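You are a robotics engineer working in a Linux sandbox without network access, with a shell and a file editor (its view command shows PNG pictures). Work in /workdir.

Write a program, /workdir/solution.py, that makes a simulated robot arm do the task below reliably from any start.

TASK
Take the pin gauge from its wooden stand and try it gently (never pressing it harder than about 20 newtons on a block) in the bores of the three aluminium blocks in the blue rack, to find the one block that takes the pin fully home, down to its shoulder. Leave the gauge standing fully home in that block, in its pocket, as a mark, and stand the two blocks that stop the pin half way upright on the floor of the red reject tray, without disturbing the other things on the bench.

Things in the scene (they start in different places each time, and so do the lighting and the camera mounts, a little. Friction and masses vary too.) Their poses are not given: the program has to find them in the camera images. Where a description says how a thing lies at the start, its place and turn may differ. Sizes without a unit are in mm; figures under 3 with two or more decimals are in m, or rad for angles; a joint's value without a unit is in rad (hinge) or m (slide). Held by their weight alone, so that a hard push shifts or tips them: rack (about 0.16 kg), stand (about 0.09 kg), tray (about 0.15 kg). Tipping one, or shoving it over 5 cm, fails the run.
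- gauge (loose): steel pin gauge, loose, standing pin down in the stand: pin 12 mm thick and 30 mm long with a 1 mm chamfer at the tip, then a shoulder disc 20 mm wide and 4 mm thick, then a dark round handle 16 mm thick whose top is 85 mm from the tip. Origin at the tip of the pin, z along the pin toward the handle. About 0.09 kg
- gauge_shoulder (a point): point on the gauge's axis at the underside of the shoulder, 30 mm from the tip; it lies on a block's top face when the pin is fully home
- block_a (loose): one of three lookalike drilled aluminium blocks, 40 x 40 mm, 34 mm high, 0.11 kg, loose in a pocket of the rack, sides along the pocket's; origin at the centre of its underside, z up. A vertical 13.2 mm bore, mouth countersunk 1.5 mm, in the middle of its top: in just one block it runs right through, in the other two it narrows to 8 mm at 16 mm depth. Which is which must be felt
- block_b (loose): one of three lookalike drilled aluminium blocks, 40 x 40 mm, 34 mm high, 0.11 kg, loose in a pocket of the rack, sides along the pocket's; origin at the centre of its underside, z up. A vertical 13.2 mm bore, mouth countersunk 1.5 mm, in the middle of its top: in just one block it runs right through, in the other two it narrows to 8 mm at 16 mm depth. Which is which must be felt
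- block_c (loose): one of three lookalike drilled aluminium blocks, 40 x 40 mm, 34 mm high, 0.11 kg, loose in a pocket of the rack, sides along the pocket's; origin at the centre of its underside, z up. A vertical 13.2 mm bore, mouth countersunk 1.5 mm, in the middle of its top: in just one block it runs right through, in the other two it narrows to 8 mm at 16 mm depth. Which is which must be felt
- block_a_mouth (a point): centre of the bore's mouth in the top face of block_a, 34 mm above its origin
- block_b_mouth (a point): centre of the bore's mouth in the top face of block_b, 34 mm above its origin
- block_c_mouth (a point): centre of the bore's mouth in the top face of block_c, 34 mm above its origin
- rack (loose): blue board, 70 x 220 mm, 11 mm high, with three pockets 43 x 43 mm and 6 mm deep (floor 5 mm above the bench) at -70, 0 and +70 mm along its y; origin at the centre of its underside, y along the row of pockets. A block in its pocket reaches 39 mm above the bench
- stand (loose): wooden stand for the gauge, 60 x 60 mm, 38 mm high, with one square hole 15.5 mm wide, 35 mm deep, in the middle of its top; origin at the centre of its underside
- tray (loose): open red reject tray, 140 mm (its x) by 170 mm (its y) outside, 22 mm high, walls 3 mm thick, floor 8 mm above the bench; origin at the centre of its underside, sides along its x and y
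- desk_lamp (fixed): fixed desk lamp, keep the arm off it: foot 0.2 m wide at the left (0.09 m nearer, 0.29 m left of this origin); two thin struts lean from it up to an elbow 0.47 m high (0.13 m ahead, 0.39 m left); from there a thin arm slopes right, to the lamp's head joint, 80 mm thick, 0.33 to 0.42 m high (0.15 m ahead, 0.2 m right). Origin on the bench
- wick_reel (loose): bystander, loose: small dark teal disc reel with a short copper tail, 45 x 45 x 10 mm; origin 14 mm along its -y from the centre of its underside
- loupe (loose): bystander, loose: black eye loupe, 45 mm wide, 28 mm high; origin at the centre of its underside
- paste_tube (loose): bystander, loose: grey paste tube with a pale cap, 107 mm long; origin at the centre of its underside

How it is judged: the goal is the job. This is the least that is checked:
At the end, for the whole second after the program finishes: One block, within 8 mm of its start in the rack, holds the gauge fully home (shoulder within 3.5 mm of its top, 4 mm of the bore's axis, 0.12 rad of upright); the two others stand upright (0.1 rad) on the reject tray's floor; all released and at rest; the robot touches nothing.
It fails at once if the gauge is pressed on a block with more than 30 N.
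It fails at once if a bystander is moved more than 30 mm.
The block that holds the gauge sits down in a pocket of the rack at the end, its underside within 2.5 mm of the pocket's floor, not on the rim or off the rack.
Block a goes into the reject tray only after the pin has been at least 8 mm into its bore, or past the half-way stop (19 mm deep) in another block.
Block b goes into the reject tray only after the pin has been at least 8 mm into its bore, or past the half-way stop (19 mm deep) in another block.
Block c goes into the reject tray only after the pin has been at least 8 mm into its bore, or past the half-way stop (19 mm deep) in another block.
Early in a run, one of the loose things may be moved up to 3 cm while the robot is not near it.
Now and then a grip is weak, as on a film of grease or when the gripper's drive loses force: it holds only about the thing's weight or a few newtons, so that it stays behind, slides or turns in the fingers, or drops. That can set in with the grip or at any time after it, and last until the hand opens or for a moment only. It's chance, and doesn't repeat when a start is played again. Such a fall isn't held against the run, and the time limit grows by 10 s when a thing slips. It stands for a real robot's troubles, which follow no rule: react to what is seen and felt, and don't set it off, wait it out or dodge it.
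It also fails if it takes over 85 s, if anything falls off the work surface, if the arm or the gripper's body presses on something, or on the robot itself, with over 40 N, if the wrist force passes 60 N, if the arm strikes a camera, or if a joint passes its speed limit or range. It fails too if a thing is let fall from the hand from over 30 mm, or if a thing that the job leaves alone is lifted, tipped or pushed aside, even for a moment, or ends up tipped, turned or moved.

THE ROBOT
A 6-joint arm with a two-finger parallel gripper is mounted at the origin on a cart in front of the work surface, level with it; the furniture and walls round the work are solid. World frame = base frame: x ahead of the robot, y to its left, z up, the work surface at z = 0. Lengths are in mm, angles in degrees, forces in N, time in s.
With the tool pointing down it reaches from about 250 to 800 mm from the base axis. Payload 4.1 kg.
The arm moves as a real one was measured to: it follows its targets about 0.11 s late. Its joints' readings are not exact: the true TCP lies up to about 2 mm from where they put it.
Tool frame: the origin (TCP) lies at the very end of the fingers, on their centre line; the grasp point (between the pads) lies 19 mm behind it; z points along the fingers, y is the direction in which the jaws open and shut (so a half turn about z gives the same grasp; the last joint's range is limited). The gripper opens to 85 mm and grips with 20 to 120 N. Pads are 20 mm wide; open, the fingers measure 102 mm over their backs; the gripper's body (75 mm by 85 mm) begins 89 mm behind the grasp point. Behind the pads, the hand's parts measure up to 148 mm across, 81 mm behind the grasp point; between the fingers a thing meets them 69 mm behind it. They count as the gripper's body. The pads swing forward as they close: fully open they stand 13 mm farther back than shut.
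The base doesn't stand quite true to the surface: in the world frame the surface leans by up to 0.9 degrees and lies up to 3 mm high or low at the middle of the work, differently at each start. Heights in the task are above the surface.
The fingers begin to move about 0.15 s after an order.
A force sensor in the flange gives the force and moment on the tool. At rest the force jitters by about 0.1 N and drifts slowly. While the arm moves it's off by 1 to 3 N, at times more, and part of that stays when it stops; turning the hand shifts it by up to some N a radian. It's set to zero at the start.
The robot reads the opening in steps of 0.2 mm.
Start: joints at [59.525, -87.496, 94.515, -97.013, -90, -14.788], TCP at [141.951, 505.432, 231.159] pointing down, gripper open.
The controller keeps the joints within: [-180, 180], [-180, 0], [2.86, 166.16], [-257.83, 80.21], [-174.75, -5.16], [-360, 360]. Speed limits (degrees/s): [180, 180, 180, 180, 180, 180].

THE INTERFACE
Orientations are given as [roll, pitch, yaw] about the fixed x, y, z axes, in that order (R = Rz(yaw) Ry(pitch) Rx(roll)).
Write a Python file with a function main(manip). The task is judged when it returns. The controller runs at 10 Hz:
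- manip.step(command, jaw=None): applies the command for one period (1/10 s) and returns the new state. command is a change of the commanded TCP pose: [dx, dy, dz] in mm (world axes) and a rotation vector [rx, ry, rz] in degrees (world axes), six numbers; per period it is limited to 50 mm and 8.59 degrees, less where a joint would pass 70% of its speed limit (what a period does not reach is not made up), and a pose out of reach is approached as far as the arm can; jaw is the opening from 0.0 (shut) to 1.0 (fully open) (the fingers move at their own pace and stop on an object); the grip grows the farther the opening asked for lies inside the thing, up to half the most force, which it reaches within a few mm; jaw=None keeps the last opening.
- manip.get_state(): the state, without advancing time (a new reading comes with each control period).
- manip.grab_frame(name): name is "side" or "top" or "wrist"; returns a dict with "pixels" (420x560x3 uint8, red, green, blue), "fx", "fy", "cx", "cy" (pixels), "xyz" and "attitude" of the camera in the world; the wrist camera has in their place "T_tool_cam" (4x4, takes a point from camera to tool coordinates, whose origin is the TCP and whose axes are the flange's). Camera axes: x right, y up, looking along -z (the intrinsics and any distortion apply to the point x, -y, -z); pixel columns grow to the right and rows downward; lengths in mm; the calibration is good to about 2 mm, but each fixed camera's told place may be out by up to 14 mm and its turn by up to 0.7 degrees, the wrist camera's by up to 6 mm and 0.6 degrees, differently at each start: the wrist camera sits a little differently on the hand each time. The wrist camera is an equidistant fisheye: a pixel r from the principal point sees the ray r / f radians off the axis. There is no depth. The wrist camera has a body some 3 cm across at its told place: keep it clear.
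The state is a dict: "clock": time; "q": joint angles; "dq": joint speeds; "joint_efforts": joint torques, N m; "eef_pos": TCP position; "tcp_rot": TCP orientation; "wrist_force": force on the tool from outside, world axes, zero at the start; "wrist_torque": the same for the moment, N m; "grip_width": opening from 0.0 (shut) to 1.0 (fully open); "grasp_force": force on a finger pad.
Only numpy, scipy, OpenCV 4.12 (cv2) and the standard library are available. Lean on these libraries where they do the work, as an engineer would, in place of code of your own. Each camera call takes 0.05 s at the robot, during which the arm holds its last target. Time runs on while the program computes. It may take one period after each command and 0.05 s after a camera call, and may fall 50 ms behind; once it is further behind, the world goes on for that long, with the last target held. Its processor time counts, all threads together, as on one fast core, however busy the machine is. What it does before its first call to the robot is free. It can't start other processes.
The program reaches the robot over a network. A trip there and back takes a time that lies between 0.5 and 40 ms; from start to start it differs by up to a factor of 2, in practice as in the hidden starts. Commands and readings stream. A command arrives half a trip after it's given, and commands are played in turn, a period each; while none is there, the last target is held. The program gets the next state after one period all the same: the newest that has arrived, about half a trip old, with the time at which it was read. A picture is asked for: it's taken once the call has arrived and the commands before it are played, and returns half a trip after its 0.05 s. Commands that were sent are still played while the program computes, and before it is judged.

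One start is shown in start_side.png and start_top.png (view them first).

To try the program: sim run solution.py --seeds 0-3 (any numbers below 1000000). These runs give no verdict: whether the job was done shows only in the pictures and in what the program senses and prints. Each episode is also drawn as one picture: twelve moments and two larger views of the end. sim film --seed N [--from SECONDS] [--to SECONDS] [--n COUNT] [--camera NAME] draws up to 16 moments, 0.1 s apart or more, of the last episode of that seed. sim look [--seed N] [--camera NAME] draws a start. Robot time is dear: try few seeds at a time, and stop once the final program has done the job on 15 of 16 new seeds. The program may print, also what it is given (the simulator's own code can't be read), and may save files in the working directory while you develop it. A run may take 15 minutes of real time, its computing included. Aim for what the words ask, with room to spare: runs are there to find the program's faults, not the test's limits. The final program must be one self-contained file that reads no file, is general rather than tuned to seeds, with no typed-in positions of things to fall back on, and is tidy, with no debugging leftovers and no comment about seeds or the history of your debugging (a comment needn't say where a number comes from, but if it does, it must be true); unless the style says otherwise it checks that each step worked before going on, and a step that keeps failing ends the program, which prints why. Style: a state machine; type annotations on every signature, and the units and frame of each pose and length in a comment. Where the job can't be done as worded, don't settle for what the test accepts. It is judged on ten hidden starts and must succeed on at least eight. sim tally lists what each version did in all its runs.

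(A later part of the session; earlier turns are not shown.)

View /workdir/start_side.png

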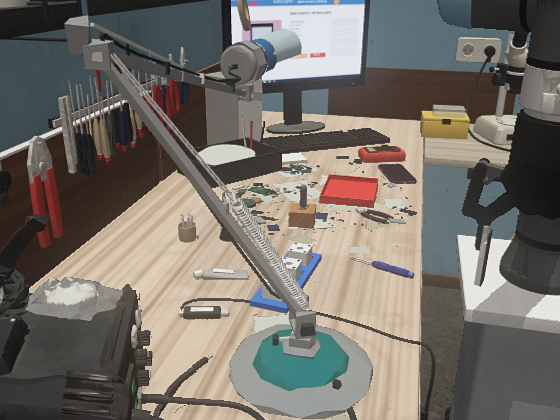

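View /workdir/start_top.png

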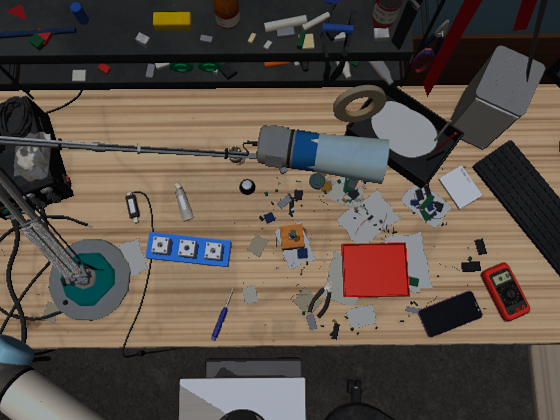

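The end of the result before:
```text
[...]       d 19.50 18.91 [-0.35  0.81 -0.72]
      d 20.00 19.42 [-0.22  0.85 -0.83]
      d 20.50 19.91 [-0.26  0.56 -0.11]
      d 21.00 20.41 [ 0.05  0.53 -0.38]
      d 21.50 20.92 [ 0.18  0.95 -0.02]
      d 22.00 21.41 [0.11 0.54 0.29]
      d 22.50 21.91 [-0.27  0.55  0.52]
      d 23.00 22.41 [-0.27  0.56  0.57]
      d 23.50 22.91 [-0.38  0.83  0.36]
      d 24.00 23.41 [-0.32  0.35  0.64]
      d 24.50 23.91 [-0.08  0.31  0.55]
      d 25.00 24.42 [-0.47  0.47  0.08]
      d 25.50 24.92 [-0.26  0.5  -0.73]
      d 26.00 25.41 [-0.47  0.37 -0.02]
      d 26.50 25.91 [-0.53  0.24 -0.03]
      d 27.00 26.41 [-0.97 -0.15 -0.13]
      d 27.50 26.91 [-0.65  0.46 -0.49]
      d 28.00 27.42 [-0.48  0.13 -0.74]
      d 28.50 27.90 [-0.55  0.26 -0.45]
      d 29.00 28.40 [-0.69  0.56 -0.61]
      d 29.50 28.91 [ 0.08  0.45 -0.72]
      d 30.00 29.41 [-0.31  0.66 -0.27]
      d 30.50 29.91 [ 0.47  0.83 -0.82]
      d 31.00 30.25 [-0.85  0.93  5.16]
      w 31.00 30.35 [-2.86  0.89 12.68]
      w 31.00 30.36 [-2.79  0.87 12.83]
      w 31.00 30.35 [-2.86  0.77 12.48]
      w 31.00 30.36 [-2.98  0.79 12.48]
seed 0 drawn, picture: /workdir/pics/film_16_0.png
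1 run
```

```bash
cd /workdir; python3 -c "
import cv2,numpy as np,pickle
L,mount,B,G=pickle.load(open('dev/e2_296568.pkl','rb'))
for t,f,s in L: print(t,s['clock'],s['grip_width']*85,s['grasp_force'],s['wrist_force'].round(1))
T=[cv2.resize(f['pixels'][170:320,230:380,::-1],None,fx=3,fy=3,interpolation=cv2.INTER_NEAREST) for t,f,s in L[4:]]
cv2.imwrite('m.png',np.vstack([np.hstack(T[i:i+4]) for i in (0,4)]))
cv2.imwrite('m0.png',np.vstack([np.hstack([L[i][1]['pixels'][...,::-1] for i in r]) for r in [(0,1,2),(3,8,10)]]))
"
```

View /workdir/m.png

View /workdir/m0.png

```text
cal 2.25 84.90644028103044 0.0 [-1.6  1.1 -1.2]
cal 4.025 84.90644028103044 0.0 [ 5.9 -8.8  3.1]
cal 5.8 84.90644028103044 0.0 [ -3.1 -16.1  -0.6]
g1 7.4333 84.90644028103044 0.0 [ -2.2 -16.1  -0.7]
g2 8.3167 46.85251756440282 0.0 [ -2.7 -15.4   0.1]
pre 9.3 46.85251756440282 0.0 [ -3.1 -16.4   0.2]
held 10.875 15.617505854800937 4.979128539562225 [ -2.5 -16.1   0.5]
up 11.85 11.878103044496488 64.00698646903038 [ -2.5 -16.   -1.3]
hover 13.225 11.878103044496488 64.00540441274643 [ -2.6 -16.5  -0.8]
in 18.6083 11.878103044496488 65.05034744739532 [ -6.4 -16.3  10.6]
hover 20.0917 11.878103044496488 63.924421817064285 [ -2.8 -15.8  -0.8]
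in 28.1667 11.878103044496488 65.23925006389618 [ -5.5 -15.8  12.3]
```

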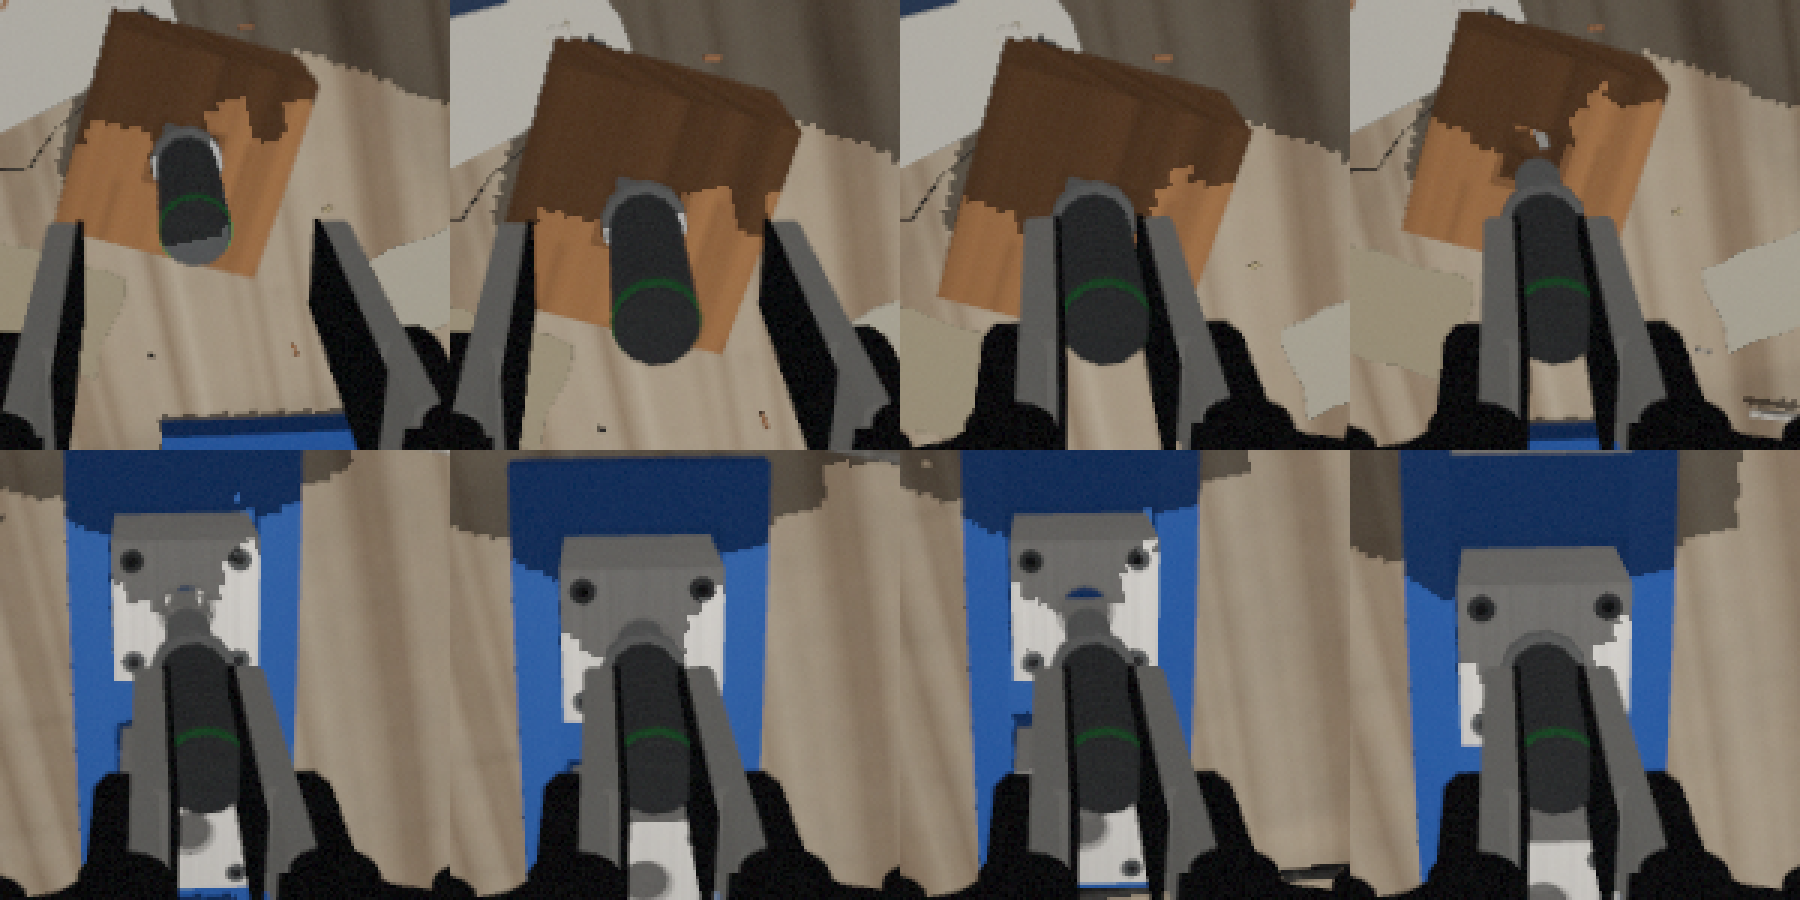

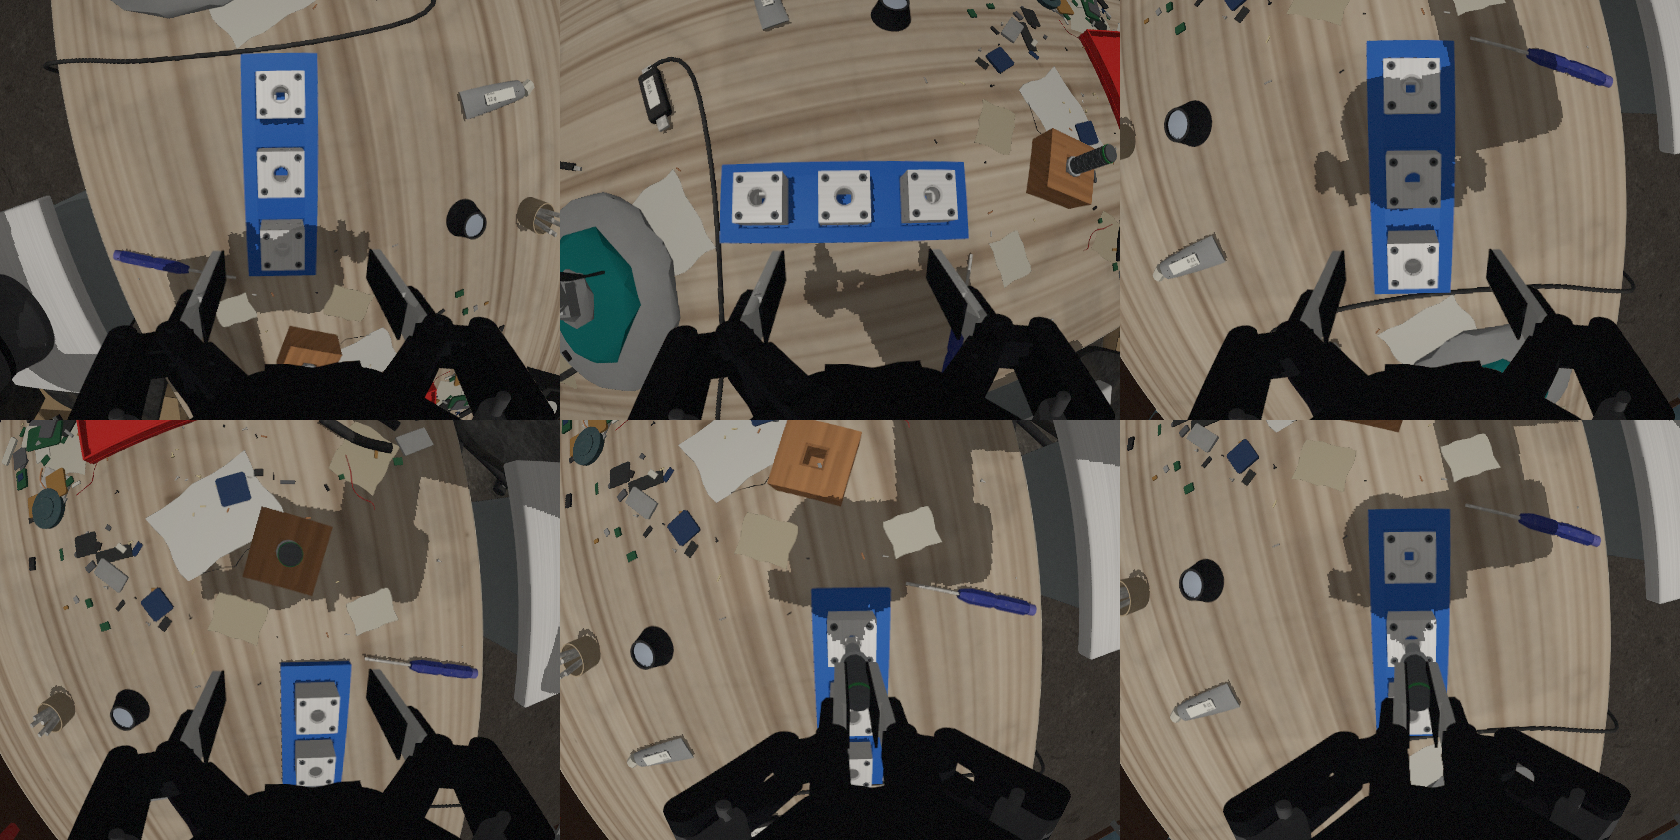

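```bash
cd /workdir; cat > solution.py <<'E'
"""Sort three drilled blocks with a pin gauge.

The top camera finds rack, stand and tray roughly. The wrist camera is calibrated on the screw heads
of the blocks and then guides every grasp and insertion. The wrist force tells how deep the pin goes.

Lengths are in mm, angles in degrees, forces in N. Positions are in the world (base) frame unless a
comment says tool frame. A hand pose is [x, y, z, pitch, yaw] of the TCP with roll 180: at pitch 0
the fingers point down, and the wrist camera sits on the side that the yaw points to.
"""
from __future__ import annotations

import itertools
from collections import Counter
from dataclasses import dataclass
from enum import Enum, auto
from typing import Any, Callable, Optional, Sequence

import cv2
import numpy as np
from scipy.optimize import least_squares
from scipy.spatial.transform import Rotation

Array = np.ndarray
UP = np.array([0.0, 0.0, 1.0])

# Sizes of the things, mm.
BLOCK_WIDTH = 40.0
BLOCK_HEIGHT = 34.0
BLOCK_PITCH = 70.0        # between pockets
RACK_TOP = 39.0           # top of a racked block above the bench
SCREW_RADIUS = 20.5       # from the bore's axis to each of the four screw heads on a block's top
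STOP_DEPTH = 16.0         # pin depth in a bad block
HOME_DEPTH = 30.0         # pin depth in the good block and in the stand
GAUGE_LENGTH = 85.0
RING_HEIGHT = 81.7        # from the pin's tip to the green ring on the handle
RING_RADIUS = 8.2
STAND_HEIGHT = 38.0
TRAY_FLOOR = 8.0          # above the bench
LAMP_AHEAD = 150.0        # from the centre of the lamp's foot along x to the near edge of its shade

# The hand and how it is used, mm.
JAW_SPAN = 85.0
WRIST_RADIUS = 52.0       # of the wrist housing, with a margin
WRIST_HEIGHT = 320.0      # of the wrist housing behind the TCP
GAUGE_GRIP = 43.0         # from the pin's tip to the TCP
BLOCK_GRIP = 22.0         # from a block's top down to the TCP
TIP_CLEARANCE = 12.0      # of the carried pin above blocks and stand
CARRY_HEIGHT = 46.0       # of a carried block's underside above the bench
TRAVEL_HEIGHT = 112.0     # of the empty hand's TCP above the bench: clears the standing gauge
LANE_OFFSET = 85.0        # blocks are carried this far on the robot's side of rack and stand
TRAY_SLOTS = ((-27.0, -37.0), (-27.0, 37.0))  # tray frame x, y
PIN_SEARCH = ((0, 0), (2.5, 0), (-2.5, 0), (0, 2), (0, -2), (5, 0), (-5, 0))  # tool frame x, y

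PERIOD = 0.1              # s
TURN_SPEED = 83.0         # degrees/s
PROBE_SPEED = 5.0         # mm/s: slow enough to stop below 20 N on a rigid contact
TOUCH_FORCE = 3.5         # N
FIRM_GRIP = 20.0          # N on a pad
MAX_VISITS = 10           # of one state


class Failure(Exception):
    """The job can't go on; the message says why."""


def heading(yaw: float) -> Array:
    """Horizontal unit vector at `yaw` degrees from the world's x."""
    return np.array([np.cos(np.radians(yaw)), np.sin(np.radians(yaw)), 0.0])


def nearest_turn(yaw: float, wanted: float, symmetry: float = 90.0) -> float:
    """The angle equal to `yaw` up to `symmetry` that is nearest to `wanted` (all in degrees)."""
    return wanted + (yaw - wanted + symmetry / 2) % symmetry - symmetry / 2


def tool_rotation(pitch: float, yaw: float) -> Rotation:
    """Rotation from the tool frame to the world frame."""
    return Rotation.from_euler("xyz", [180.0, pitch, yaw], degrees=True)


def flat_distance(a: Array, b: Array) -> float:
    """Horizontal distance between two points, mm."""
    return float(np.linalg.norm(a[:2] - b[:2]))


# ---------------------------------------------------------------- motion

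class Arm:
    """Smooth and force-guarded moves on top of the incremental controller."""

    def __init__(self, manip: Any) -> None:
        self.manip = manip
        self.state = manip.get_state()
        self.target = np.r_[self.state["eef_pos"], self.state["tcp_rot"][1:]]  # commanded hand pose

    @property
    def width(self) -> float:
        """Opening of the jaws, mm."""
        return self.state["grip_width"] * JAW_SPAN

    @property
    def firm(self) -> bool:
        return self.state["grasp_force"] > FIRM_GRIP

    def step(self, pose: Array, opening: Optional[float] = None) -> None:
        """Command a hand pose, and an opening in mm, for one period."""
        turn = tool_rotation(*pose[3:]) * tool_rotation(*self.target[3:]).inv()
        command = np.r_[pose[:3] - self.target[:3], turn.as_rotvec(degrees=True)]
        self.state = self.manip.step(command, None if opening is None else opening / JAW_SPAN)
        self.target = pose

    def wait(self, periods: int, opening: Optional[float] = None) -> None:
        for _ in range(periods):
            self.step(self.target, opening)

    def follow(self, poses: Sequence[Array], speed: float, opening: Optional[float] = None,
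               abort: Optional[Callable[[], bool]] = None) -> bool:
        """Pass through hand poses at up to `speed` mm/s, rounding corners. False if aborted."""
        path = np.vstack([self.target, *poses])
        legs = np.diff(path, axis=0)
        durations = np.maximum(np.linalg.norm(legs[:, :3], axis=1) / speed,
                               np.linalg.norm(legs[:, 3:], axis=1) / TURN_SPEED)
        times = np.r_[0.0, np.cumsum(durations + 1e-6)]
        count = int(np.ceil(times[-1] / PERIOD))
        ticks = np.arange(-1, count + 3) * times[-1] / count
        smooth = [np.convolve(np.interp(ticks, times, axis), np.ones(3) / 3, "valid") for axis in path.T]
        for pose in np.transpose(smooth):
            self.step(pose, opening)
            if abort is not None and abort():
                return False
        return True

    def move(self, position: Array, yaw: Optional[float] = None, pitch: Optional[float] = None,
             speed: float = 400.0, opening: Optional[float] = None,
             abort: Optional[Callable[[], bool]] = None) -> bool:
        """Straight move of the TCP to `position`; angles that aren't given are kept."""
        pose = np.r_[position, self.target[3] if pitch is None else pitch, self.target[4] if yaw is None else yaw]
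        return self.follow([pose], speed, opening, abort)

    def move_to_height(self, z: float, speed: float = 250.0) -> None:
        self.move(np.r_[self.target[:2], z], speed=speed)

    def lower_gently(self, distance: float, speed: float) -> bool:
        """Go down at most `distance` mm at `speed` mm/s. True if a lasting contact force stopped it."""
        self.wait(1)
        free = self.state["wrist_force"].copy()
        lowest = self.target[2] - distance
        while self.target[2] > lowest:
            force = self.state["wrist_force"] - free
            if force[2] > TOUCH_FORCE:
                self.step(self.target + np.r_[0, 0, speed * PERIOD / 2, 0, 0])
                self.wait(1)
                if self.state["wrist_force"][2] - free[2] > TOUCH_FORCE:
                    return True
                continue
            side_load = force[:2] - np.clip(force[:2], -2.0, 2.0)
            give = np.clip(0.08 * side_load, -0.2, 0.2)  # mm: yield to a chamfer or a bore's wall
            self.step(self.target + np.r_[give, -speed * PERIOD, 0, 0])
        return False

    def close(self) -> None:
        """Shut the jaws and wait until they have stopped."""
        self.wait(3, 0.0)
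        for _ in range(8):
            before = self.width
            self.wait(1)
            if abs(self.width - before) < 0.5:
                return

    def open(self, opening: float) -> None:
        """Open the jaws to `opening` mm and wait until they are there."""
        for _ in range(10):
            self.wait(1, opening)
            if self.width > opening - 2.0:
                return
        raise Failure("the gripper doesn't open")


# ---------------------------------------------------------------- vision

class View:
    """One picture of the wrist camera, an equidistant fisheye, with its pose."""

    def __init__(self, frame: dict, state: dict, mount: Array) -> None:
        self.frame = frame
        self.tcp = np.array(state["eef_pos"])
        self.tool_rot = Rotation.from_euler("xyz", state["tcp_rot"], degrees=True).as_matrix()
        self.set_mount(mount)

    def set_mount(self, mount: Array) -> None:
        """Correct the told calibration: shift (tool frame, mm), turn (camera frame, degrees), focal (%)."""
        told = self.frame["T_tool_cam"]
        self.rot = self.tool_rot @ told[:3, :3] @ cv2.Rodrigues(np.radians(mount[3:6]))[0]
        self.eye = self.tcp + self.tool_rot @ (told[:3, 3] + mount[:3])
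        self.focal = self.frame["fx"] * (1 + mount[6] / 100)

    def project(self, points: Array) -> Array:
        """Pixels (column, row) of world points."""
        local = (points - self.eye) @ self.rot
        off_axis = np.hypot(local[..., 0], local[..., 1]) + 1e-9
        scale = self.focal * np.arctan2(off_axis, -local[..., 2]) / off_axis
        return np.stack([self.frame["cx"] + scale * local[..., 0], self.frame["cy"] - scale * local[..., 1]], -1)

    def sample(self, points: Array) -> Array:
        """RGB image of the colours seen toward a 2D array of world points."""
        return cv2.remap(self.frame["pixels"], self.project(points).astype(np.float32), None, cv2.INTER_CUBIC)

    def slide_to(self, points: Array, z: float) -> Array:
        """Move world points along their lines of sight to the height `z`."""
        rays = points - self.eye
        return self.eye + rays * (z - self.eye[2]) / rays[..., 2:]


@dataclass
class Block:
    mouth: Array  # centre of the top face
    yaw: float    # of a side, up to quarter turns


def level_grid(centre: Array, reach: float) -> Array:
    """Horizontal grid of world points, 0.5 mm apart, up to `reach` mm from `centre`."""
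    ticks = np.arange(-reach, reach, 0.5)
    x, y = np.meshgrid(centre[0] + ticks, centre[1] + ticks)
    return np.dstack([x, y, np.full_like(x, centre[2])])


def find_board(frame: dict, hues: tuple[int, int], size: tuple[float, float],
               z: float) -> Optional[tuple[Array, float]]:
    """Centre and long side's yaw of a coloured patch of `size` mm at height `z`, from the top camera."""
    hsv = cv2.cvtColor(frame["pixels"], cv2.COLOR_RGB2HSV)
    in_hue = ((hsv[..., 0].astype(int) - hues[0]) % 180 <= hues[1] - hues[0]) & (hsv[..., 2] > 35)
    attitude = Rotation.from_euler("xyz", frame["attitude"], degrees=True)
    best, best_misfit = None, 0.25
    for saturation in (120, 140, 160, 180):
        mask = (in_hue & (hsv[..., 1] > saturation)).astype(np.uint8)
        mask = cv2.morphologyEx(mask, cv2.MORPH_OPEN, np.ones((3, 3)))
        for contour in cv2.findContours(mask, cv2.RETR_EXTERNAL, cv2.CHAIN_APPROX_SIMPLE)[0]:
            if cv2.contourArea(contour) < 100:
                continue
            column, row = contour[:, 0].T
            rays = attitude.apply(np.c_[(column - frame["cx"]) / frame["fx"],
                                        (frame["cy"] - row) / frame["fy"], -np.ones(len(row))])
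            outline = frame["xyz"] + rays * (z - frame["xyz"][2]) / rays[:, 2:]
            centre, sides, angle = cv2.minAreaRect(outline[:, :2].astype(np.float32))
            misfit = np.abs(np.sort(sides) / size - 1).sum()
            if misfit < best_misfit and np.hypot(*centre) < 800:
                best_misfit = misfit
                best = np.r_[centre, z], (angle + (90 if sides[1] > sides[0] else 0)) % 180
    return best


def find_screws(view: View, centre: Array, reach: float) -> list[Array]:
    """Squares of four dark screw heads (4x3, anticlockwise), as they appear on the level of `centre`."""
    grid = level_grid(centre, reach)
    shade = np.log(view.sample(grid)[..., 1].astype(np.float32) + 10)
    fine = cv2.GaussianBlur(shade, (0, 0), 1.5)
    contrast = cv2.erode(fine, cv2.circle(np.zeros((19, 19), np.uint8), (9, 9), 8, 1)) - fine
    blob = cv2.GaussianBlur(shade, (0, 0), 4) - cv2.GaussianBlur(shade, (0, 0), 2)
    peaks = (blob == cv2.dilate(blob, np.ones((7, 7)))) & (contrast > 0.2)
    row, col = np.array(np.nonzero(peaks[1:-1, 1:-1])) + 1
    dots = grid[row, col]
    for axis, (down, right) in enumerate([(0, 1), (1, 0)]):
        before, after = blob[row - down, col - right], blob[row + down, col + right]
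        dots[:, axis] += 0.25 * (before - after) / (before + after - 2 * blob[row, col] - 1e-9)
    squares = []
    for i, j in itertools.combinations(range(len(dots)), 2):
        half = (dots[j] - dots[i]) / 2
        if abs(np.linalg.norm(half) - SCREW_RADIUS) > 2.2:
            continue
        middle, across = dots[i] + half, np.cross(UP, half)
        to_left, to_right = (np.linalg.norm(dots - middle - side, axis=1) for side in (across, -across))
        if max(to_left.min(), to_right.min()) < 1.5 and i < min(to_left.argmin(), to_right.argmin()):
            squares.append(dots[[i, to_right.argmin(), j, to_left.argmin()]])
    return squares


def find_blocks(view: View, centre: Array, reach: float) -> list[Block]:
    """Upright blocks whose tops are near `centre`, nearest first; the screws' spacing gives the height."""
    blocks = []
    for square in find_screws(view, centre, reach + SCREW_RADIUS + 6):
        middle = square.mean(axis=0)
        corner = np.mean((square - middle) @ [1, 1j, 0] / 1j ** np.arange(4))
        mouth = view.eye + (middle - view.eye) * SCREW_RADIUS / abs(corner)
        if flat_distance(mouth, centre) < reach:
            blocks.append(Block(mouth, np.degrees(np.angle(corner)) - 45))
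    return sorted(blocks, key=lambda block: flat_distance(block.mouth, centre))


def calibrate(sightings: list[tuple[View, int, Array]], blocks: list[Block]) -> tuple[Array, list[Block], float]:
    """Fit camera mount and blocks to (view, block index, screw pixels); also gives the misfit in pixels."""
    mount_spread = np.array([4, 4, 4, 0.4, 0.4, 0.4, 0.5])  # in the units of View.set_mount
    pixel_spread = 0.2

    def residuals(values: Array) -> Array:
        errors = [values[:7] / mount_spread]
        for view, index, pixels in sightings:
            view.set_mount(values[:7])
            *mouth, yaw = values[7:].reshape(-1, 4)[index]
            screws = mouth + SCREW_RADIUS * np.array([heading(yaw + turn) for turn in (45, 135, 225, 315)])
            errors.append((view.project(screws) - pixels).ravel() / pixel_spread)
        return np.concatenate(errors)

    guess = np.r_[np.zeros(7), np.ravel([[*block.mouth, block.yaw] for block in blocks])]
    fit = least_squares(residuals, guess, loss="soft_l1", x_scale="jac", max_nfev=40)
    fitted = [Block(values[:3], values[3]) for values in fit.x[7:].reshape(-1, 4)]
    return fit.x[:7], fitted, float(np.std(fit.fun[7:]) * pixel_spread)


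def greenness(image: Array) -> Array:
    """How green each pixel is, from 0 to 0.3, nearly alike in light and shadow."""
    red, green, blue = cv2.split(image.astype(np.float32))
    return np.clip((green - np.maximum(red, blue)) / (green + 20), 0, 0.3)


def find_ring(view: View, centre: Array, reach: float) -> Optional[tuple[Array, Array, Array]]:
    """The standing gauge's ring as it appears on the level of `centre`: centre, points, their weights."""
    grid = level_grid(centre, reach + 12)
    green = greenness(view.sample(grid))
    radius = np.hypot(*np.mgrid[-24:25, -24:25]) / 2
    on_ring = abs(radius - RING_RADIUS) < 0.7
    off_ring = (abs(radius - RING_RADIUS) > 1.8) & (radius < 12)
    score = cv2.filter2D(green, -1, on_ring / on_ring.sum() - 2 * off_ring / off_ring.sum())
    if score.max() < 0.025:
        return None
    found = grid[np.unravel_index(score.argmax(), score.shape)]
    near = (abs(np.linalg.norm(grid - found, axis=2) - RING_RADIUS) < 2) & (green > 0.05)
    return found, grid[near], green[near] / green[near].sum()


def triangulate_ring(sightings: list[tuple[View, Array, Array]], guess: Array) -> Array:
    """Centre of the level ring that best fits each (view, points, weights)."""
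    def residuals(centre: Array) -> Array:
        return np.concatenate([
            (np.linalg.norm(view.slide_to(points, centre[2]) - centre, axis=1) - RING_RADIUS) * np.sqrt(weights)
            for view, points, weights in sightings])

    return least_squares(residuals, guess).x


def ring_along_axis(view: View, tip: Array, axis: Array) -> Optional[float]:
    """Distance in mm from `tip` up `axis` to the ring on the side of the handle that faces the camera."""
    facing = view.eye - tip - (view.eye - tip) @ axis * axis
    facing /= np.linalg.norm(facing)
    around = np.linspace(-0.3, 0.3, 5)[:, None]  # rad
    arc = RING_RADIUS * (np.cos(around) * facing + np.sin(around) * np.cross(axis, facing))
    along = RING_HEIGHT + np.arange(-40, 20, 0.25)
    green = greenness(view.sample(tip + along[:, None, None] * axis + arc)).mean(axis=1)
    if green.max() < 0.06:
        return None
    band = (abs(along - along[green.argmax()]) < 4) & (green > green.max() / 2)
    return float(np.average(along[band], weights=green[band]))


class Bench:
    """The work surface: a plane through the points measured on it, level where they leave it open."""

    def __init__(self, points: Sequence[Array]) -> None:
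        self.points = np.array(points)
        self.middle = self.points.mean(axis=0)
        offsets = self.points - self.middle
        stiffening = 50.0 ** 2 * np.eye(2)  # mm squared: a shorter baseline says little about the slope
        self.slope = np.linalg.solve(offsets[:, :2].T @ offsets[:, :2] + stiffening, offsets[:, :2].T @ offsets[:, 2])
        self.normal = np.r_[-self.slope, 1.0] / np.linalg.norm(np.r_[self.slope, 1.0])

    def above(self, place: Array, height: float) -> Array:
        """The point `height` mm above the bench at the x, y of `place`."""
        return np.r_[place[:2], self.middle[2] + self.slope @ (place[:2] - self.middle[:2]) + height]


# ---------------------------------------------------------------- the job

class State(Enum):
    SURVEY = auto()
    CALIBRATE = auto()
    FIND_GAUGE = auto()
    GRIP_GAUGE = auto()
    LIFT_GAUGE = auto()
    AIM = auto()
    PROBE = auto()
    LEAVE_GAUGE = auto()
    PICK_BLOCK = auto()
    CARRY_BLOCK = auto()
    PLACE_BLOCK = auto()
    FIND_BLOCK = auto()
    DONE = auto()


@dataclass
class Hole:
    """The stand's hole or a bore in which the gauge stands."""
    mouth: Array
    depth: float  # of the pin's tip, mm
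    is_bore: bool


@dataclass
class GaugeHold:
    """How the gauge sits in the hand."""
    tip: Array        # tool frame, as gripped
    axis: Array       # tool frame, unit vector from the tip toward the handle
    ring: float       # ring_along_axis as gripped, mm
    slip: float = 0.0  # slide since then toward the tip, mm


class Job:
    """The state machine: each state is a method that does one step, checks it and names the next."""

    def __init__(self, manip: Any) -> None:
        self.manip = manip
        self.arm = Arm(manip)
        self.mount = np.zeros(7)         # see View.set_mount
        self.top_error = np.zeros(3)     # added to the top camera's positions
        self.untried = [0, 1, 2]         # indices into self.blocks
        self.rejects: list[int] = []     # still to be moved
        self.in_tray: list[Array] = []   # mouths of the blocks that stand in the tray
        self.misses = 0                  # of the bore that is being tried

    def run(self) -> None:
        visits: Counter[State] = Counter()
        state = State.SURVEY
        while state is not State.DONE:
            visits[state] += 1
            if visits[state] > MAX_VISITS:
                raise Failure(f"{state.name} keeps failing")
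            state = getattr(self, state.name.lower())()

    def report(self, message: str) -> None:
        print(f"{self.arm.state['clock']:5.1f} s  {message}")

    def look(self, settle: int = 3) -> View:
        """Wrist picture after `settle` periods at rest."""
        self.arm.wait(settle)
        frame = self.manip.grab_frame("wrist")
        return View(frame, self.manip.get_state(), self.mount)

    def travel(self, place: Array, yaw: float, opening: float) -> None:
        """Take the empty hand up to travel height and over to `place`."""
        goal = self.bench.above(place, TRAVEL_HEIGHT)
        if self.arm.target[2] < goal[2] - 8:
            self.arm.move_to_height(goal[2])
        self.arm.move(goal, yaw, 0.0, opening=opening)

    def find_tray(self, frame: dict) -> Optional[tuple[Array, float]]:
        return find_board(frame, (-6, 5), (140, 170), 20)

    # ---- finding things

    def survey(self) -> State:
        """Find rack, stand, tray and the lamp's foot roughly."""
        frame = self.manip.grab_frame("top")
        found = {"rack": find_board(frame, (98, 120), (70, 220), 11),
                 "stand": find_board(frame, (8, 18), (60, 60), STAND_HEIGHT),
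                 "tray": self.find_tray(frame)}
        missing = [name for name, board in found.items() if board is None]
        if missing:
            self.report(f"the top camera doesn't show: {', '.join(missing)}")
            self.arm.wait(2)
            return State.SURVEY
        self.rack, self.stand, self.tray = found.values()  # each (centre, yaw) as the top camera has it
        self.lamp = find_board(frame, (78, 96), (118, 125), 30)
        return State.CALIBRATE

    def calibrate(self) -> State:
        """See the blocks from three sides, one of them slanted, and fit the camera's mount to that."""
        centre, yaw = np.r_[self.rack[0][:2], RACK_TOP], self.rack[1]
        along = heading(yaw)
        for back, height in ((50, 95), (90, 140), (50, 190)):  # mm from the rack's centre
            self.arm.move(centre - back * along + height * UP, yaw, 0.0)
            views = [self.look()]
            squares = find_screws(views[0], centre, 160)
            if len(squares) == 3:
                break
        else:
            raise Failure("the wrist camera doesn't show three blocks in the rack")
        centre = np.mean(squares, axis=(0, 1))
        for turn, pitch, height in ((-90, -22.0, 62), (-180, 0.0, 62)):
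            self.arm.move(centre - 45 * heading(yaw + turn) + height * UP, yaw + turn, pitch)
            views.append(self.look())
        sightings = []
        for view in views:
            for square in find_screws(view, centre, 120):
                middle = square.mean(axis=0)
                bearings = (np.degrees(np.angle((square - middle) @ [1, 1j, 0])) - yaw) % 360
                index = int(np.clip(round((middle - centre) @ along / BLOCK_PITCH) + 1, 0, 2))
                sightings.append((view, index, view.project(square[np.argsort(bearings)])))
        guess = [Block(centre + place * BLOCK_PITCH * along, yaw) for place in (-1, 0, 1)]
        mount, self.blocks, misfit = calibrate(sightings, guess)
        if misfit > 0.6 or len({view for view, _, _ in sightings}) < 3:
            self.report(f"calibration is off by {misfit:.1f} pixels: once more")
            return State.CALIBRATE
        self.mount = mount
        self.bench = Bench([block.mouth - RACK_TOP * UP for block in self.blocks])
        self.work_yaw = nearest_turn(self.blocks[1].yaw, yaw - 180)  # jaws across the row
        self.top_error = np.r_[self.blocks[1].mouth[:2] - self.rack[0][:2], 0.0]
        self.hole = Hole(self.bench.above(self.stand[0] + self.top_error, STAND_HEIGHT), HOME_DEPTH, False)
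        return State.FIND_GAUGE

    # ---- the gauge

    def find_gauge(self) -> State:
        """Triangulate the ring of the gauge in its hole, from above and from the side."""
        hole = self.hole
        ring = hole.mouth + (RING_HEIGHT - hole.depth) * UP
        sightings = []
        for back, reach in ((75, 65), (0, 15)):  # mm
            self.arm.move_to_height(max(self.arm.target[2], ring[2] + 15))
            self.arm.move(ring - back * heading(self.work_yaw) + 18 * UP, self.work_yaw, 0.0, opening=42.0)
            view = self.look()
            seen = find_ring(view, ring, reach)
            if seen is None:
                raise Failure("the gauge doesn't stand where it was last")
            ring = seen[0]
            sightings.append((view, *seen[1:]))
        ring = triangulate_ring(sightings, ring)
        if hole.is_bore:
            axis = ring - hole.mouth + hole.depth * self.bench.normal
            self.gauge_axis = axis / np.linalg.norm(axis)
        else:
            foot = ring - (RING_HEIGHT - HOME_DEPTH + STAND_HEIGHT) * UP
            self.bench = Bench([*self.bench.points, foot])
            self.gauge_axis = self.bench.normal
            hole.mouth = ring - (RING_HEIGHT - HOME_DEPTH) * self.gauge_axis
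            self.stand_centre = hole.mouth
        self.gauge_tip = ring - RING_HEIGHT * self.gauge_axis
        return State.GRIP_GAUGE

    def grip_gauge(self) -> State:
        """Grip the handle and note how the gauge sits in the hand."""
        self.arm.move(self.gauge_tip + (GAUGE_GRIP + 19) * self.gauge_axis - 19 * UP, speed=150.0)
        self.arm.close()
        view = self.look(0)
        in_grip_plane = np.array([1.0, 0.0, 1.0])  # the pads centre the gauge in the tool's y
        tip = (self.gauge_tip - view.tcp) @ view.tool_rot * in_grip_plane
        axis = self.gauge_axis @ view.tool_rot * in_grip_plane
        ring = ring_along_axis(view, view.tcp + view.tool_rot @ tip, view.tool_rot @ axis)
        if ring is None or abs(ring - RING_HEIGHT) > 4 or not 8 < self.arm.width < 19:
            self.report("the gauge isn't gripped as planned")
            self.arm.open(42.0)
            return State.FIND_GAUGE
        if not self.arm.firm:
            self.report("weak grip on the gauge: gripping again")
            self.arm.open(30.0)
            return State.GRIP_GAUGE
        self.hold = GaugeHold(tip, axis, ring)
        return State.LIFT_GAUGE

    def gauge_gone(self) -> bool:
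        return self.arm.width < 7

    def see_gauge(self, view: View) -> bool:
        """Measure how far the gauge has slid in the hand. False if it is no longer there."""
        hold = self.hold
        ring = ring_along_axis(view, view.tcp + view.tool_rot @ hold.tip, view.tool_rot @ hold.axis)
        if ring is None or self.gauge_gone():
            return False
        hold.slip = hold.ring - ring
        return True

    def tip_offset(self, pitch: float) -> Array:
        """From the TCP to the held pin's tip, with the hand at `pitch` and its present yaw."""
        return tool_rotation(pitch, self.arm.target[4]).apply(self.hold.tip - self.hold.slip * self.hold.axis)

    def depth_in(self, mouth: Array) -> float:
        """How far the held pin's tip is below `mouth`, mm."""
        return mouth[2] - self.arm.state["eef_pos"][2] - self.tip_offset(self.arm.target[3])[2]

    def move_tip(self, tip: Array, speed: float) -> bool:
        """Bring the pin's tip to a point, with the gauge square to the bench. False if it is lost."""
        pitch = np.degrees(self.bench.normal @ heading(self.arm.target[4]) - self.hold.axis[0])
        return self.arm.move(tip - self.tip_offset(pitch), pitch=pitch, speed=speed, abort=self.gauge_gone)

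    def lift_gauge(self) -> State:
        """Draw the pin out of its hole; if it slides in the hand, put it back and grip it afresh."""
        mouth = self.hole.mouth
        self.arm.move_to_height(self.arm.target[2] + self.depth_in(mouth) + TIP_CLEARANCE, speed=120.0)
        held = self.see_gauge(self.look(2))
        if held and abs(self.hold.slip) < 2.5:
            return State.AIM
        self.report("the gauge slipped while it was lifted")
        if held:
            self.arm.move_to_height(self.arm.target[2] + min(0.0, self.depth_in(mouth) + 2))
            self.arm.lower_gently(self.hole.depth - self.depth_in(mouth), PROBE_SPEED if self.hole.is_bore else 12.0)
        self.arm.open(42.0)
        return State.FIND_GAUGE

    def see_racked_block(self, view: View, index: int) -> bool:
        """Update a block's place; if the rack has been moved, the other blocks follow."""
        known = self.blocks[index]
        seen = find_blocks(view, known.mouth, BLOCK_PITCH / 2)
        if not seen:
            return False
        mouth = view.slide_to(seen[0].mouth, known.mouth[2])
        yaw = nearest_turn(seen[0].yaw, known.yaw)
        if flat_distance(mouth, known.mouth) > 5:
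            self.report("the rack has moved")
            turn = Rotation.from_euler("z", yaw - known.yaw, degrees=True)
            self.blocks = [Block(mouth + turn.apply(block.mouth - known.mouth), block.yaw + yaw - known.yaw)
                           for block in self.blocks]
        self.blocks[index] = Block(mouth, yaw)
        return True

    def aim(self) -> State:
        """Carry the gauge to just beyond the next block and measure that block afresh."""
        index = self.untried[0]
        for back in (30, 65):  # mm
            lookout = self.blocks[index].mouth - back * heading(self.work_yaw) + TIP_CLEARANCE * UP
            if not self.move_tip(lookout, 250.0):
                raise Failure("the gauge has fallen")
            view = self.look()
            if not self.see_gauge(view):
                raise Failure("the gauge has fallen")
            if self.see_racked_block(view, index):
                return State.PROBE
        raise Failure(f"block {index + 1} isn't to be seen in the rack")

    def probe(self) -> State:
        """Feel how deep the pin goes into the block."""
        index = self.untried[0]
        mouth = self.blocks[index].mouth
        aim = mouth + tool_rotation(0.0, self.work_yaw).apply([*PIN_SEARCH[self.misses], 0])
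        if self.depth_in(mouth) > -6:
            self.arm.move_to_height(self.arm.target[2] + self.depth_in(mouth) + TIP_CLEARANCE)
        for height in (TIP_CLEARANCE - 4, 2.0):
            if not (self.move_tip(aim + height * UP, 120.0) and self.see_gauge(self.look(0))):
                raise Failure("the gauge has fallen")
        touched = self.arm.lower_gently(HOME_DEPTH + 5, PROBE_SPEED)
        if not self.see_gauge(self.look(0)):
            raise Failure("the gauge has fallen")
        depth = self.depth_in(mouth)
        slipped = abs(self.hold.slip) > 2
        self.report(f"block {index + 1}: the pin goes {depth:.1f} mm deep" + (", after a slip" if slipped else ""))
        if depth > HOME_DEPTH - 4:
            self.hole = Hole(mouth, HOME_DEPTH, True)
            self.rejects = [other for other in range(3) if other != index]
            return State.LEAVE_GAUGE
        if abs(depth - STOP_DEPTH) < 4 and (touched or slipped):
            self.hole = Hole(mouth, STOP_DEPTH, True)
            self.untried.pop(0)
            self.misses = 0
            if not self.untried:
                raise Failure("no block takes the pin fully home")
            if self.arm.firm and not slipped:
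                return State.LIFT_GAUGE
            self.arm.open(42.0)
            return State.FIND_GAUGE
        self.misses += 1
        if self.misses == len(PIN_SEARCH):
            raise Failure(f"the pin doesn't enter block {index + 1}")
        return State.PROBE

    def leave_gauge(self) -> State:
        """Let go of the gauge and check that it stands fully home."""
        mouth = self.hole.mouth
        self.arm.open(42.0)
        self.travel(mouth, self.work_yaw, 42.0)
        ring = ring_along_axis(self.look(), mouth - HOME_DEPTH * self.bench.normal, self.bench.normal)
        if ring is None:
            raise Failure("the gauge didn't stay in its block")
        self.report(f"the gauge is left {ring - RING_HEIGHT:+.1f} mm from home")
        if ring - RING_HEIGHT > 6:
            self.hole.depth -= ring - RING_HEIGHT
            return State.FIND_GAUGE
        return State.PICK_BLOCK

    # ---- the rejects

    def plan_slot(self) -> None:
        """Choose the next place in the tray, and the lean that keeps the wrist off the lamp there."""
        self.tray = self.find_tray(self.manip.grab_frame("top")) or self.tray
        centre, yaw = self.tray[0] + self.top_error, nearest_turn(self.tray[1] - 90, 0.0, 180.0)
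        slots = [centre + x * heading(yaw) + y * heading(yaw + 90) for x, y in TRAY_SLOTS]
        slot = max(slots, key=lambda place: min((flat_distance(place, mouth) for mouth in self.in_tray), default=0))
        self.slot = Block(self.bench.above(slot, TRAY_FLOOR + BLOCK_HEIGHT), yaw)
        self.lean = 12.0  # degrees, toward the robot
        if self.lamp is not None:
            overlap = slot[0] + WRIST_RADIUS - (self.lamp[0][0] + self.top_error[0] + LAMP_AHEAD)
            self.lean = float(np.clip(np.degrees(overlap / WRIST_HEIGHT), 0.0, self.lean))

    def block_gone(self) -> bool:
        return self.arm.width < BLOCK_WIDTH - 12

    def block_sag(self, view: View) -> Optional[float]:
        """How far the held block has slid down, mm; None if it doesn't hang level in the hand."""
        for sag in (0.0, 15.0):
            seen = find_blocks(view, view.tcp + (BLOCK_GRIP - sag) * UP, 15)
            if seen and not self.block_gone():
                return view.tcp[2] + BLOCK_GRIP - seen[0].mouth[2]
        return None

    def pick_block(self) -> State:
        """Grip the next reject and lift it; if it slides in the hand, put it back and grip it afresh."""
        index = self.rejects[0]
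        known = self.blocks[index]
        yaw = nearest_turn(known.yaw, self.work_yaw)
        self.travel(known.mouth, yaw, 60.0)
        view = self.look()
        seen = find_blocks(view, known.mouth, BLOCK_PITCH / 2)
        if not seen:
            return State.FIND_BLOCK
        self.plan_slot()
        block = self.blocks[index] = seen[0]
        if abs(block.mouth[2] - known.mouth[2]) < 3:
            block.mouth = view.slide_to(block.mouth, known.mouth[2])
        yaw = nearest_turn(block.yaw, yaw)
        grip = block.mouth - BLOCK_GRIP * UP + np.radians(self.lean) * 12 * heading(yaw)
        self.arm.follow([np.r_[grip + 50 * UP, -self.lean, yaw], np.r_[grip, -self.lean, yaw]], 220.0)
        self.arm.close()
        if not self.arm.firm or not BLOCK_WIDTH - 8 < self.arm.width < BLOCK_WIDTH + 3:
            self.report("poor grip on the block: gripping again")
            self.arm.open(60.0)
            return State.PICK_BLOCK
        self.arm.move_to_height(self.bench.above(grip, CARRY_HEIGHT + BLOCK_HEIGHT - BLOCK_GRIP)[2], speed=150.0)
        sag = self.block_sag(self.look(1))
        if sag is not None and sag < 3 and self.arm.firm:
            return State.CARRY_BLOCK
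        self.report("the block slipped while it was lifted")
        if not self.block_gone():
            self.arm.move_to_height(min(self.arm.target[2], grip[2] + (BLOCK_GRIP if sag is None else sag) + 8))
            self.arm.lower_gently(self.arm.target[2] - grip[2], 12.0)
        self.arm.open(60.0)
        return State.PICK_BLOCK

    def carry_block(self) -> State:
        """Carry the block low, round the robot's side of gauge and stand, to its place over the tray."""
        start = self.arm.target
        lane = min(self.hole.mouth[0], self.stand_centre[0], start[0]) - LANE_OFFSET
        height = CARRY_HEIGHT + BLOCK_HEIGHT - BLOCK_GRIP
        route = [(start[:3] + heading(start[4] - 90) * (start[0] - lane), start[4]),
                 (np.r_[lane, self.stand_centre[1] - 30], self.slot.yaw - 30),
                 (self.slot.mouth, self.slot.yaw)]
        poses = [np.r_[self.bench.above(place, height), start[3], yaw] for place, yaw in route]
        if self.arm.follow(poses, 300.0, abort=self.block_gone):
            return State.PLACE_BLOCK
        self.report("the block has fallen")
        return State.FIND_BLOCK

    def place_block(self) -> State:
        """Set the block down by feel, let go, and check that it stands on the tray's floor."""
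        sag = self.block_sag(self.look(1))
        if self.block_gone():
            self.report("the block has fallen")
            return State.FIND_BLOCK
        seated = self.slot.mouth[2] - BLOCK_GRIP  # height of the TCP
        self.arm.move_to_height(seated + (BLOCK_GRIP if sag is None else sag) + 6, speed=150.0)
        self.arm.lower_gently(self.arm.target[2] - seated + 6, 8.0)
        self.arm.open(54.0)
        return State.FIND_BLOCK

    def find_block(self) -> State:
        """See where the block that left the hand stands: in the tray it is done, elsewhere picked again."""
        place = self.arm.target[:3]
        self.travel(place, self.arm.target[4], 60.0)
        view = self.look()
        others = [self.hole.mouth, *self.in_tray, *(self.blocks[index].mouth for index in self.rejects[1:])]
        seen = [block for block in find_blocks(view, self.bench.above(place, RACK_TOP), 130)
                if all(flat_distance(block.mouth, mouth) > 25 for mouth in others)]
        if not seen:
            raise Failure("the block isn't to be seen standing upright")
        block = self.blocks[self.rejects[0]] = seen[0]
        height = block.mouth[2] - self.bench.above(block.mouth, BLOCK_HEIGHT)[2]
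        offset = block.mouth - self.tray[0] - self.top_error
        inside = abs(offset @ heading(self.tray[1])) < 75 and abs(offset @ heading(self.tray[1] + 90)) < 60
        if not inside or abs(height - TRAY_FLOOR) > 7:
            return State.PICK_BLOCK
        self.in_tray.append(block.mouth)
        self.report(f"block {self.rejects.pop(0) + 1} stands in the tray")
        return State.PICK_BLOCK if self.rejects else State.DONE


def main(manip: Any) -> None:
    job = Job(manip)
    try:
        job.run()
        job.report("done")
    except Failure as failure:
        job.report(f"stopped: {failure}")
E
cat > dev/rec.py <<'E'


_main = main
def main(manip):
    import pickle, traceback
    np.set_printoptions(precision=1, suppress=True, linewidth=200)
    log = {'frames': [], 'steps': [], 'marks': []}
    class M:
        def step(s, c, jaw=None):
            st = manip.step(c, jaw); log['steps'].append((c, jaw, st)); return st
        def get_state(s): return manip.get_state()
        def grab_frame(s, n):
            f = manip.grab_frame(n); log['frames'].append((n, f, manip.get_state(), log['marks'][-1][1])); return f
    def wrap(name):
        fn = getattr(Job, name)
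        def w(self):
            log['marks'].append((self.arm.state['clock'], name)); log['job'] = self
            return fn(self)
        setattr(Job, name, w)
    if not hasattr(Job, 'wrapped'):
        for s in State:
            if s.name != 'DONE': wrap(s.name.lower())
    try: _main(M())
    except Exception: print(traceback.format_exc())
    j = log.pop('job'); log['mount'] = j.mount
    print(' '.join('%s@%.1f' % (n, t) for t, n in log['marks']))
    key = int(log['frames'][0][1]['xyz'][0] * 1000)
    print('log', key, 'mount', j.mount, 'lean', getattr(j, 'lean', None), 'lamp', getattr(j, 'lamp', None), 'toperr', j.top_error)
    weak = [(round(s['clock'], 1), round(s['grasp_force'], 1)) for c, w, s in log['steps'] if 0 < s['grasp_force'] < 20]
    print('low pad force', weak[:30])
    if j.in_tray: print('placed', [(m - j.tray[0] - j.top_error)[:2] for m in j.in_tray], [round(m[2] - j.bench.above(m, 42)[2], 1) for m in j.in_tray])
    pickle.dump(log, open('/workdir/dev/log_%d.pkl' % key, 'wb'))
E
cat > dev/go.sh <<'E'
cd /workdir; cat solution.py $2 dev/rec.py > dev/run.py; sim run dev/run.py --seeds $1
E
bash dev/go.sh 0-2
```

```text
seed 0: ran (48.42 s, 0.55 s of it while the program computed)
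  peaks (forces smoothed over 0.04 s; joint_speed as a share of its limit): {'wrist_N': 15.05, 'joint_speed': 0.68}
  printed:
     17.1 s  block 1: the pin goes 16.8 mm deep
     26.8 s  block 2: the pin goes 29.9 mm deep
     28.4 s  the gauge is left +0.5 mm from home
     36.9 s  block 1 stands in the tray
     47.0 s  block 3 stands in the tray
     47.0 s  done
    survey@0.0 calibrate@0.0 find_gauge@5.6 grip_gauge@8.4 lift_gauge@9.6 aim@10.5 probe@11.8 lift_gauge@17.1 aim@17.9 probe@18.9 leave_gauge@26.8 pick_block@28.4 carry_block@31.1 place_block@33.6 find_block@35.7 pick_block@36.9 carry_block@40.9 place_block@43.5 find_block@45.8
    log 296568 mount [ 4.8 -1.2  2.1 -0.  -0.2 -0.2  0. ] lean 0.8985594117363214 lamp (array([412.2, 394. ,  30. ]), 160.0295181274414) toperr [-9.1 -1.3  0. ]
    low pad force [(27.1, 10.3), (35.6, 19.6), (45.7, 19.4)]
    placed [array([-25.2, -38.7]), array([-28.3,  35.3])] [np.float64(1.7), np.float64(1.1)]
seed 1: ran (42.89 s, 0.53 s of it while the program computed)
  peaks (forces smoothed over 0.04 s; joint_speed as a share of its limit): {'wrist_N': 18.43, 'joint_speed': 0.51}
  printed:
     20.6 s  block 1: the pin goes 29.7 mm deep
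     22.1 s  the gauge is left +0.1 mm from home
     30.9 s  block 2 stands in the tray
     41.4 s  block 3 stands in the tray
     41.4 s  done
    survey@0.0 calibrate@0.0 find_gauge@5.6 grip_gauge@8.8 lift_gauge@9.9 aim@10.8 probe@12.7 leave_gauge@20.6 pick_block@22.1 carry_block@24.9 place_block@27.6 find_block@29.8 pick_block@30.9 carry_block@35.4 place_block@38.0 find_block@40.2
    log 303896 mount [ 2.5  4.1  1.9  0.3 -0.2  0.1  0. ] lean 0.0 lamp (array([390.7, 407.9,  30. ]), 159.9744873046875) toperr [ 12.3 -17.5   0. ]
    low pad force [(20.8, 9.5), (29.6, 18.3), (40.1, 18.2)]
    placed [array([-21.1, -41. ]), array([-31.6,  32. ])] [np.float64(0.3), np.float64(0.4)]
seed 2: ran (82.18 s, 0.62 s of it while the program computed)
  peaks (forces smoothed over 0.04 s; joint_speed as a share of its limit): {'wrist_N': 13.02, 'joint_speed': 0.7}
  printed:
     17.4 s  block 1: the pin goes 16.6 mm deep
     27.1 s  block 2: the pin goes 30.1 mm deep
     28.6 s  the gauge is left -0.1 mm from home
     37.3 s  block 1 stands in the tray
     41.1 s  the block slipped while it was lifted
     47.7 s  the block slipped while it was lifted
     54.4 s  the block slipped while it was lifted
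     61.0 s  the block slipped while it was lifted
     67.7 s  the block slipped while it was lifted
     80.7 s  block 3 stands in the tray
     80.7 s  done
    survey@0.0 calibrate@0.0 find_gauge@5.8 grip_gauge@8.7 lift_gauge@9.8 aim@10.7 probe@12.1 lift_gauge@17.4 aim@18.1 probe@19.1 leave_gauge@27.1 pick_block@28.6 carry_block@31.4 place_block@34.0 find_block@36.1 pick_block@37.3 pick_block@44.5 pick_block@51.1 pick_block@57.8 pick_block@64.4 pick_block@71.0 carry_block@74.3 place_block@77.2 find_block@79.4
    log 275479 mount [ 5.  -0.1  0.4  0.1  0.2  0.1 -0. ] lean 9.624021440498588 lamp (array([413.8, 398.6,  30. ]), 159.75753784179688) toperr [-12.7  -4.8   0. ]
    low pad force [(79.3, 10.5)]
    placed [array([-32.8, -26.2]), array([-16.4,  46. ])] [np.float64(0.1), np.float64(0.3)]
seed 0 drawn, picture: /workdir/pics/film_19_0.png
seed 1 drawn, picture: /workdir/pics/film_19_1.png
seed 2 drawn, picture: /workdir/pics/film_19_2.png
3 run
```

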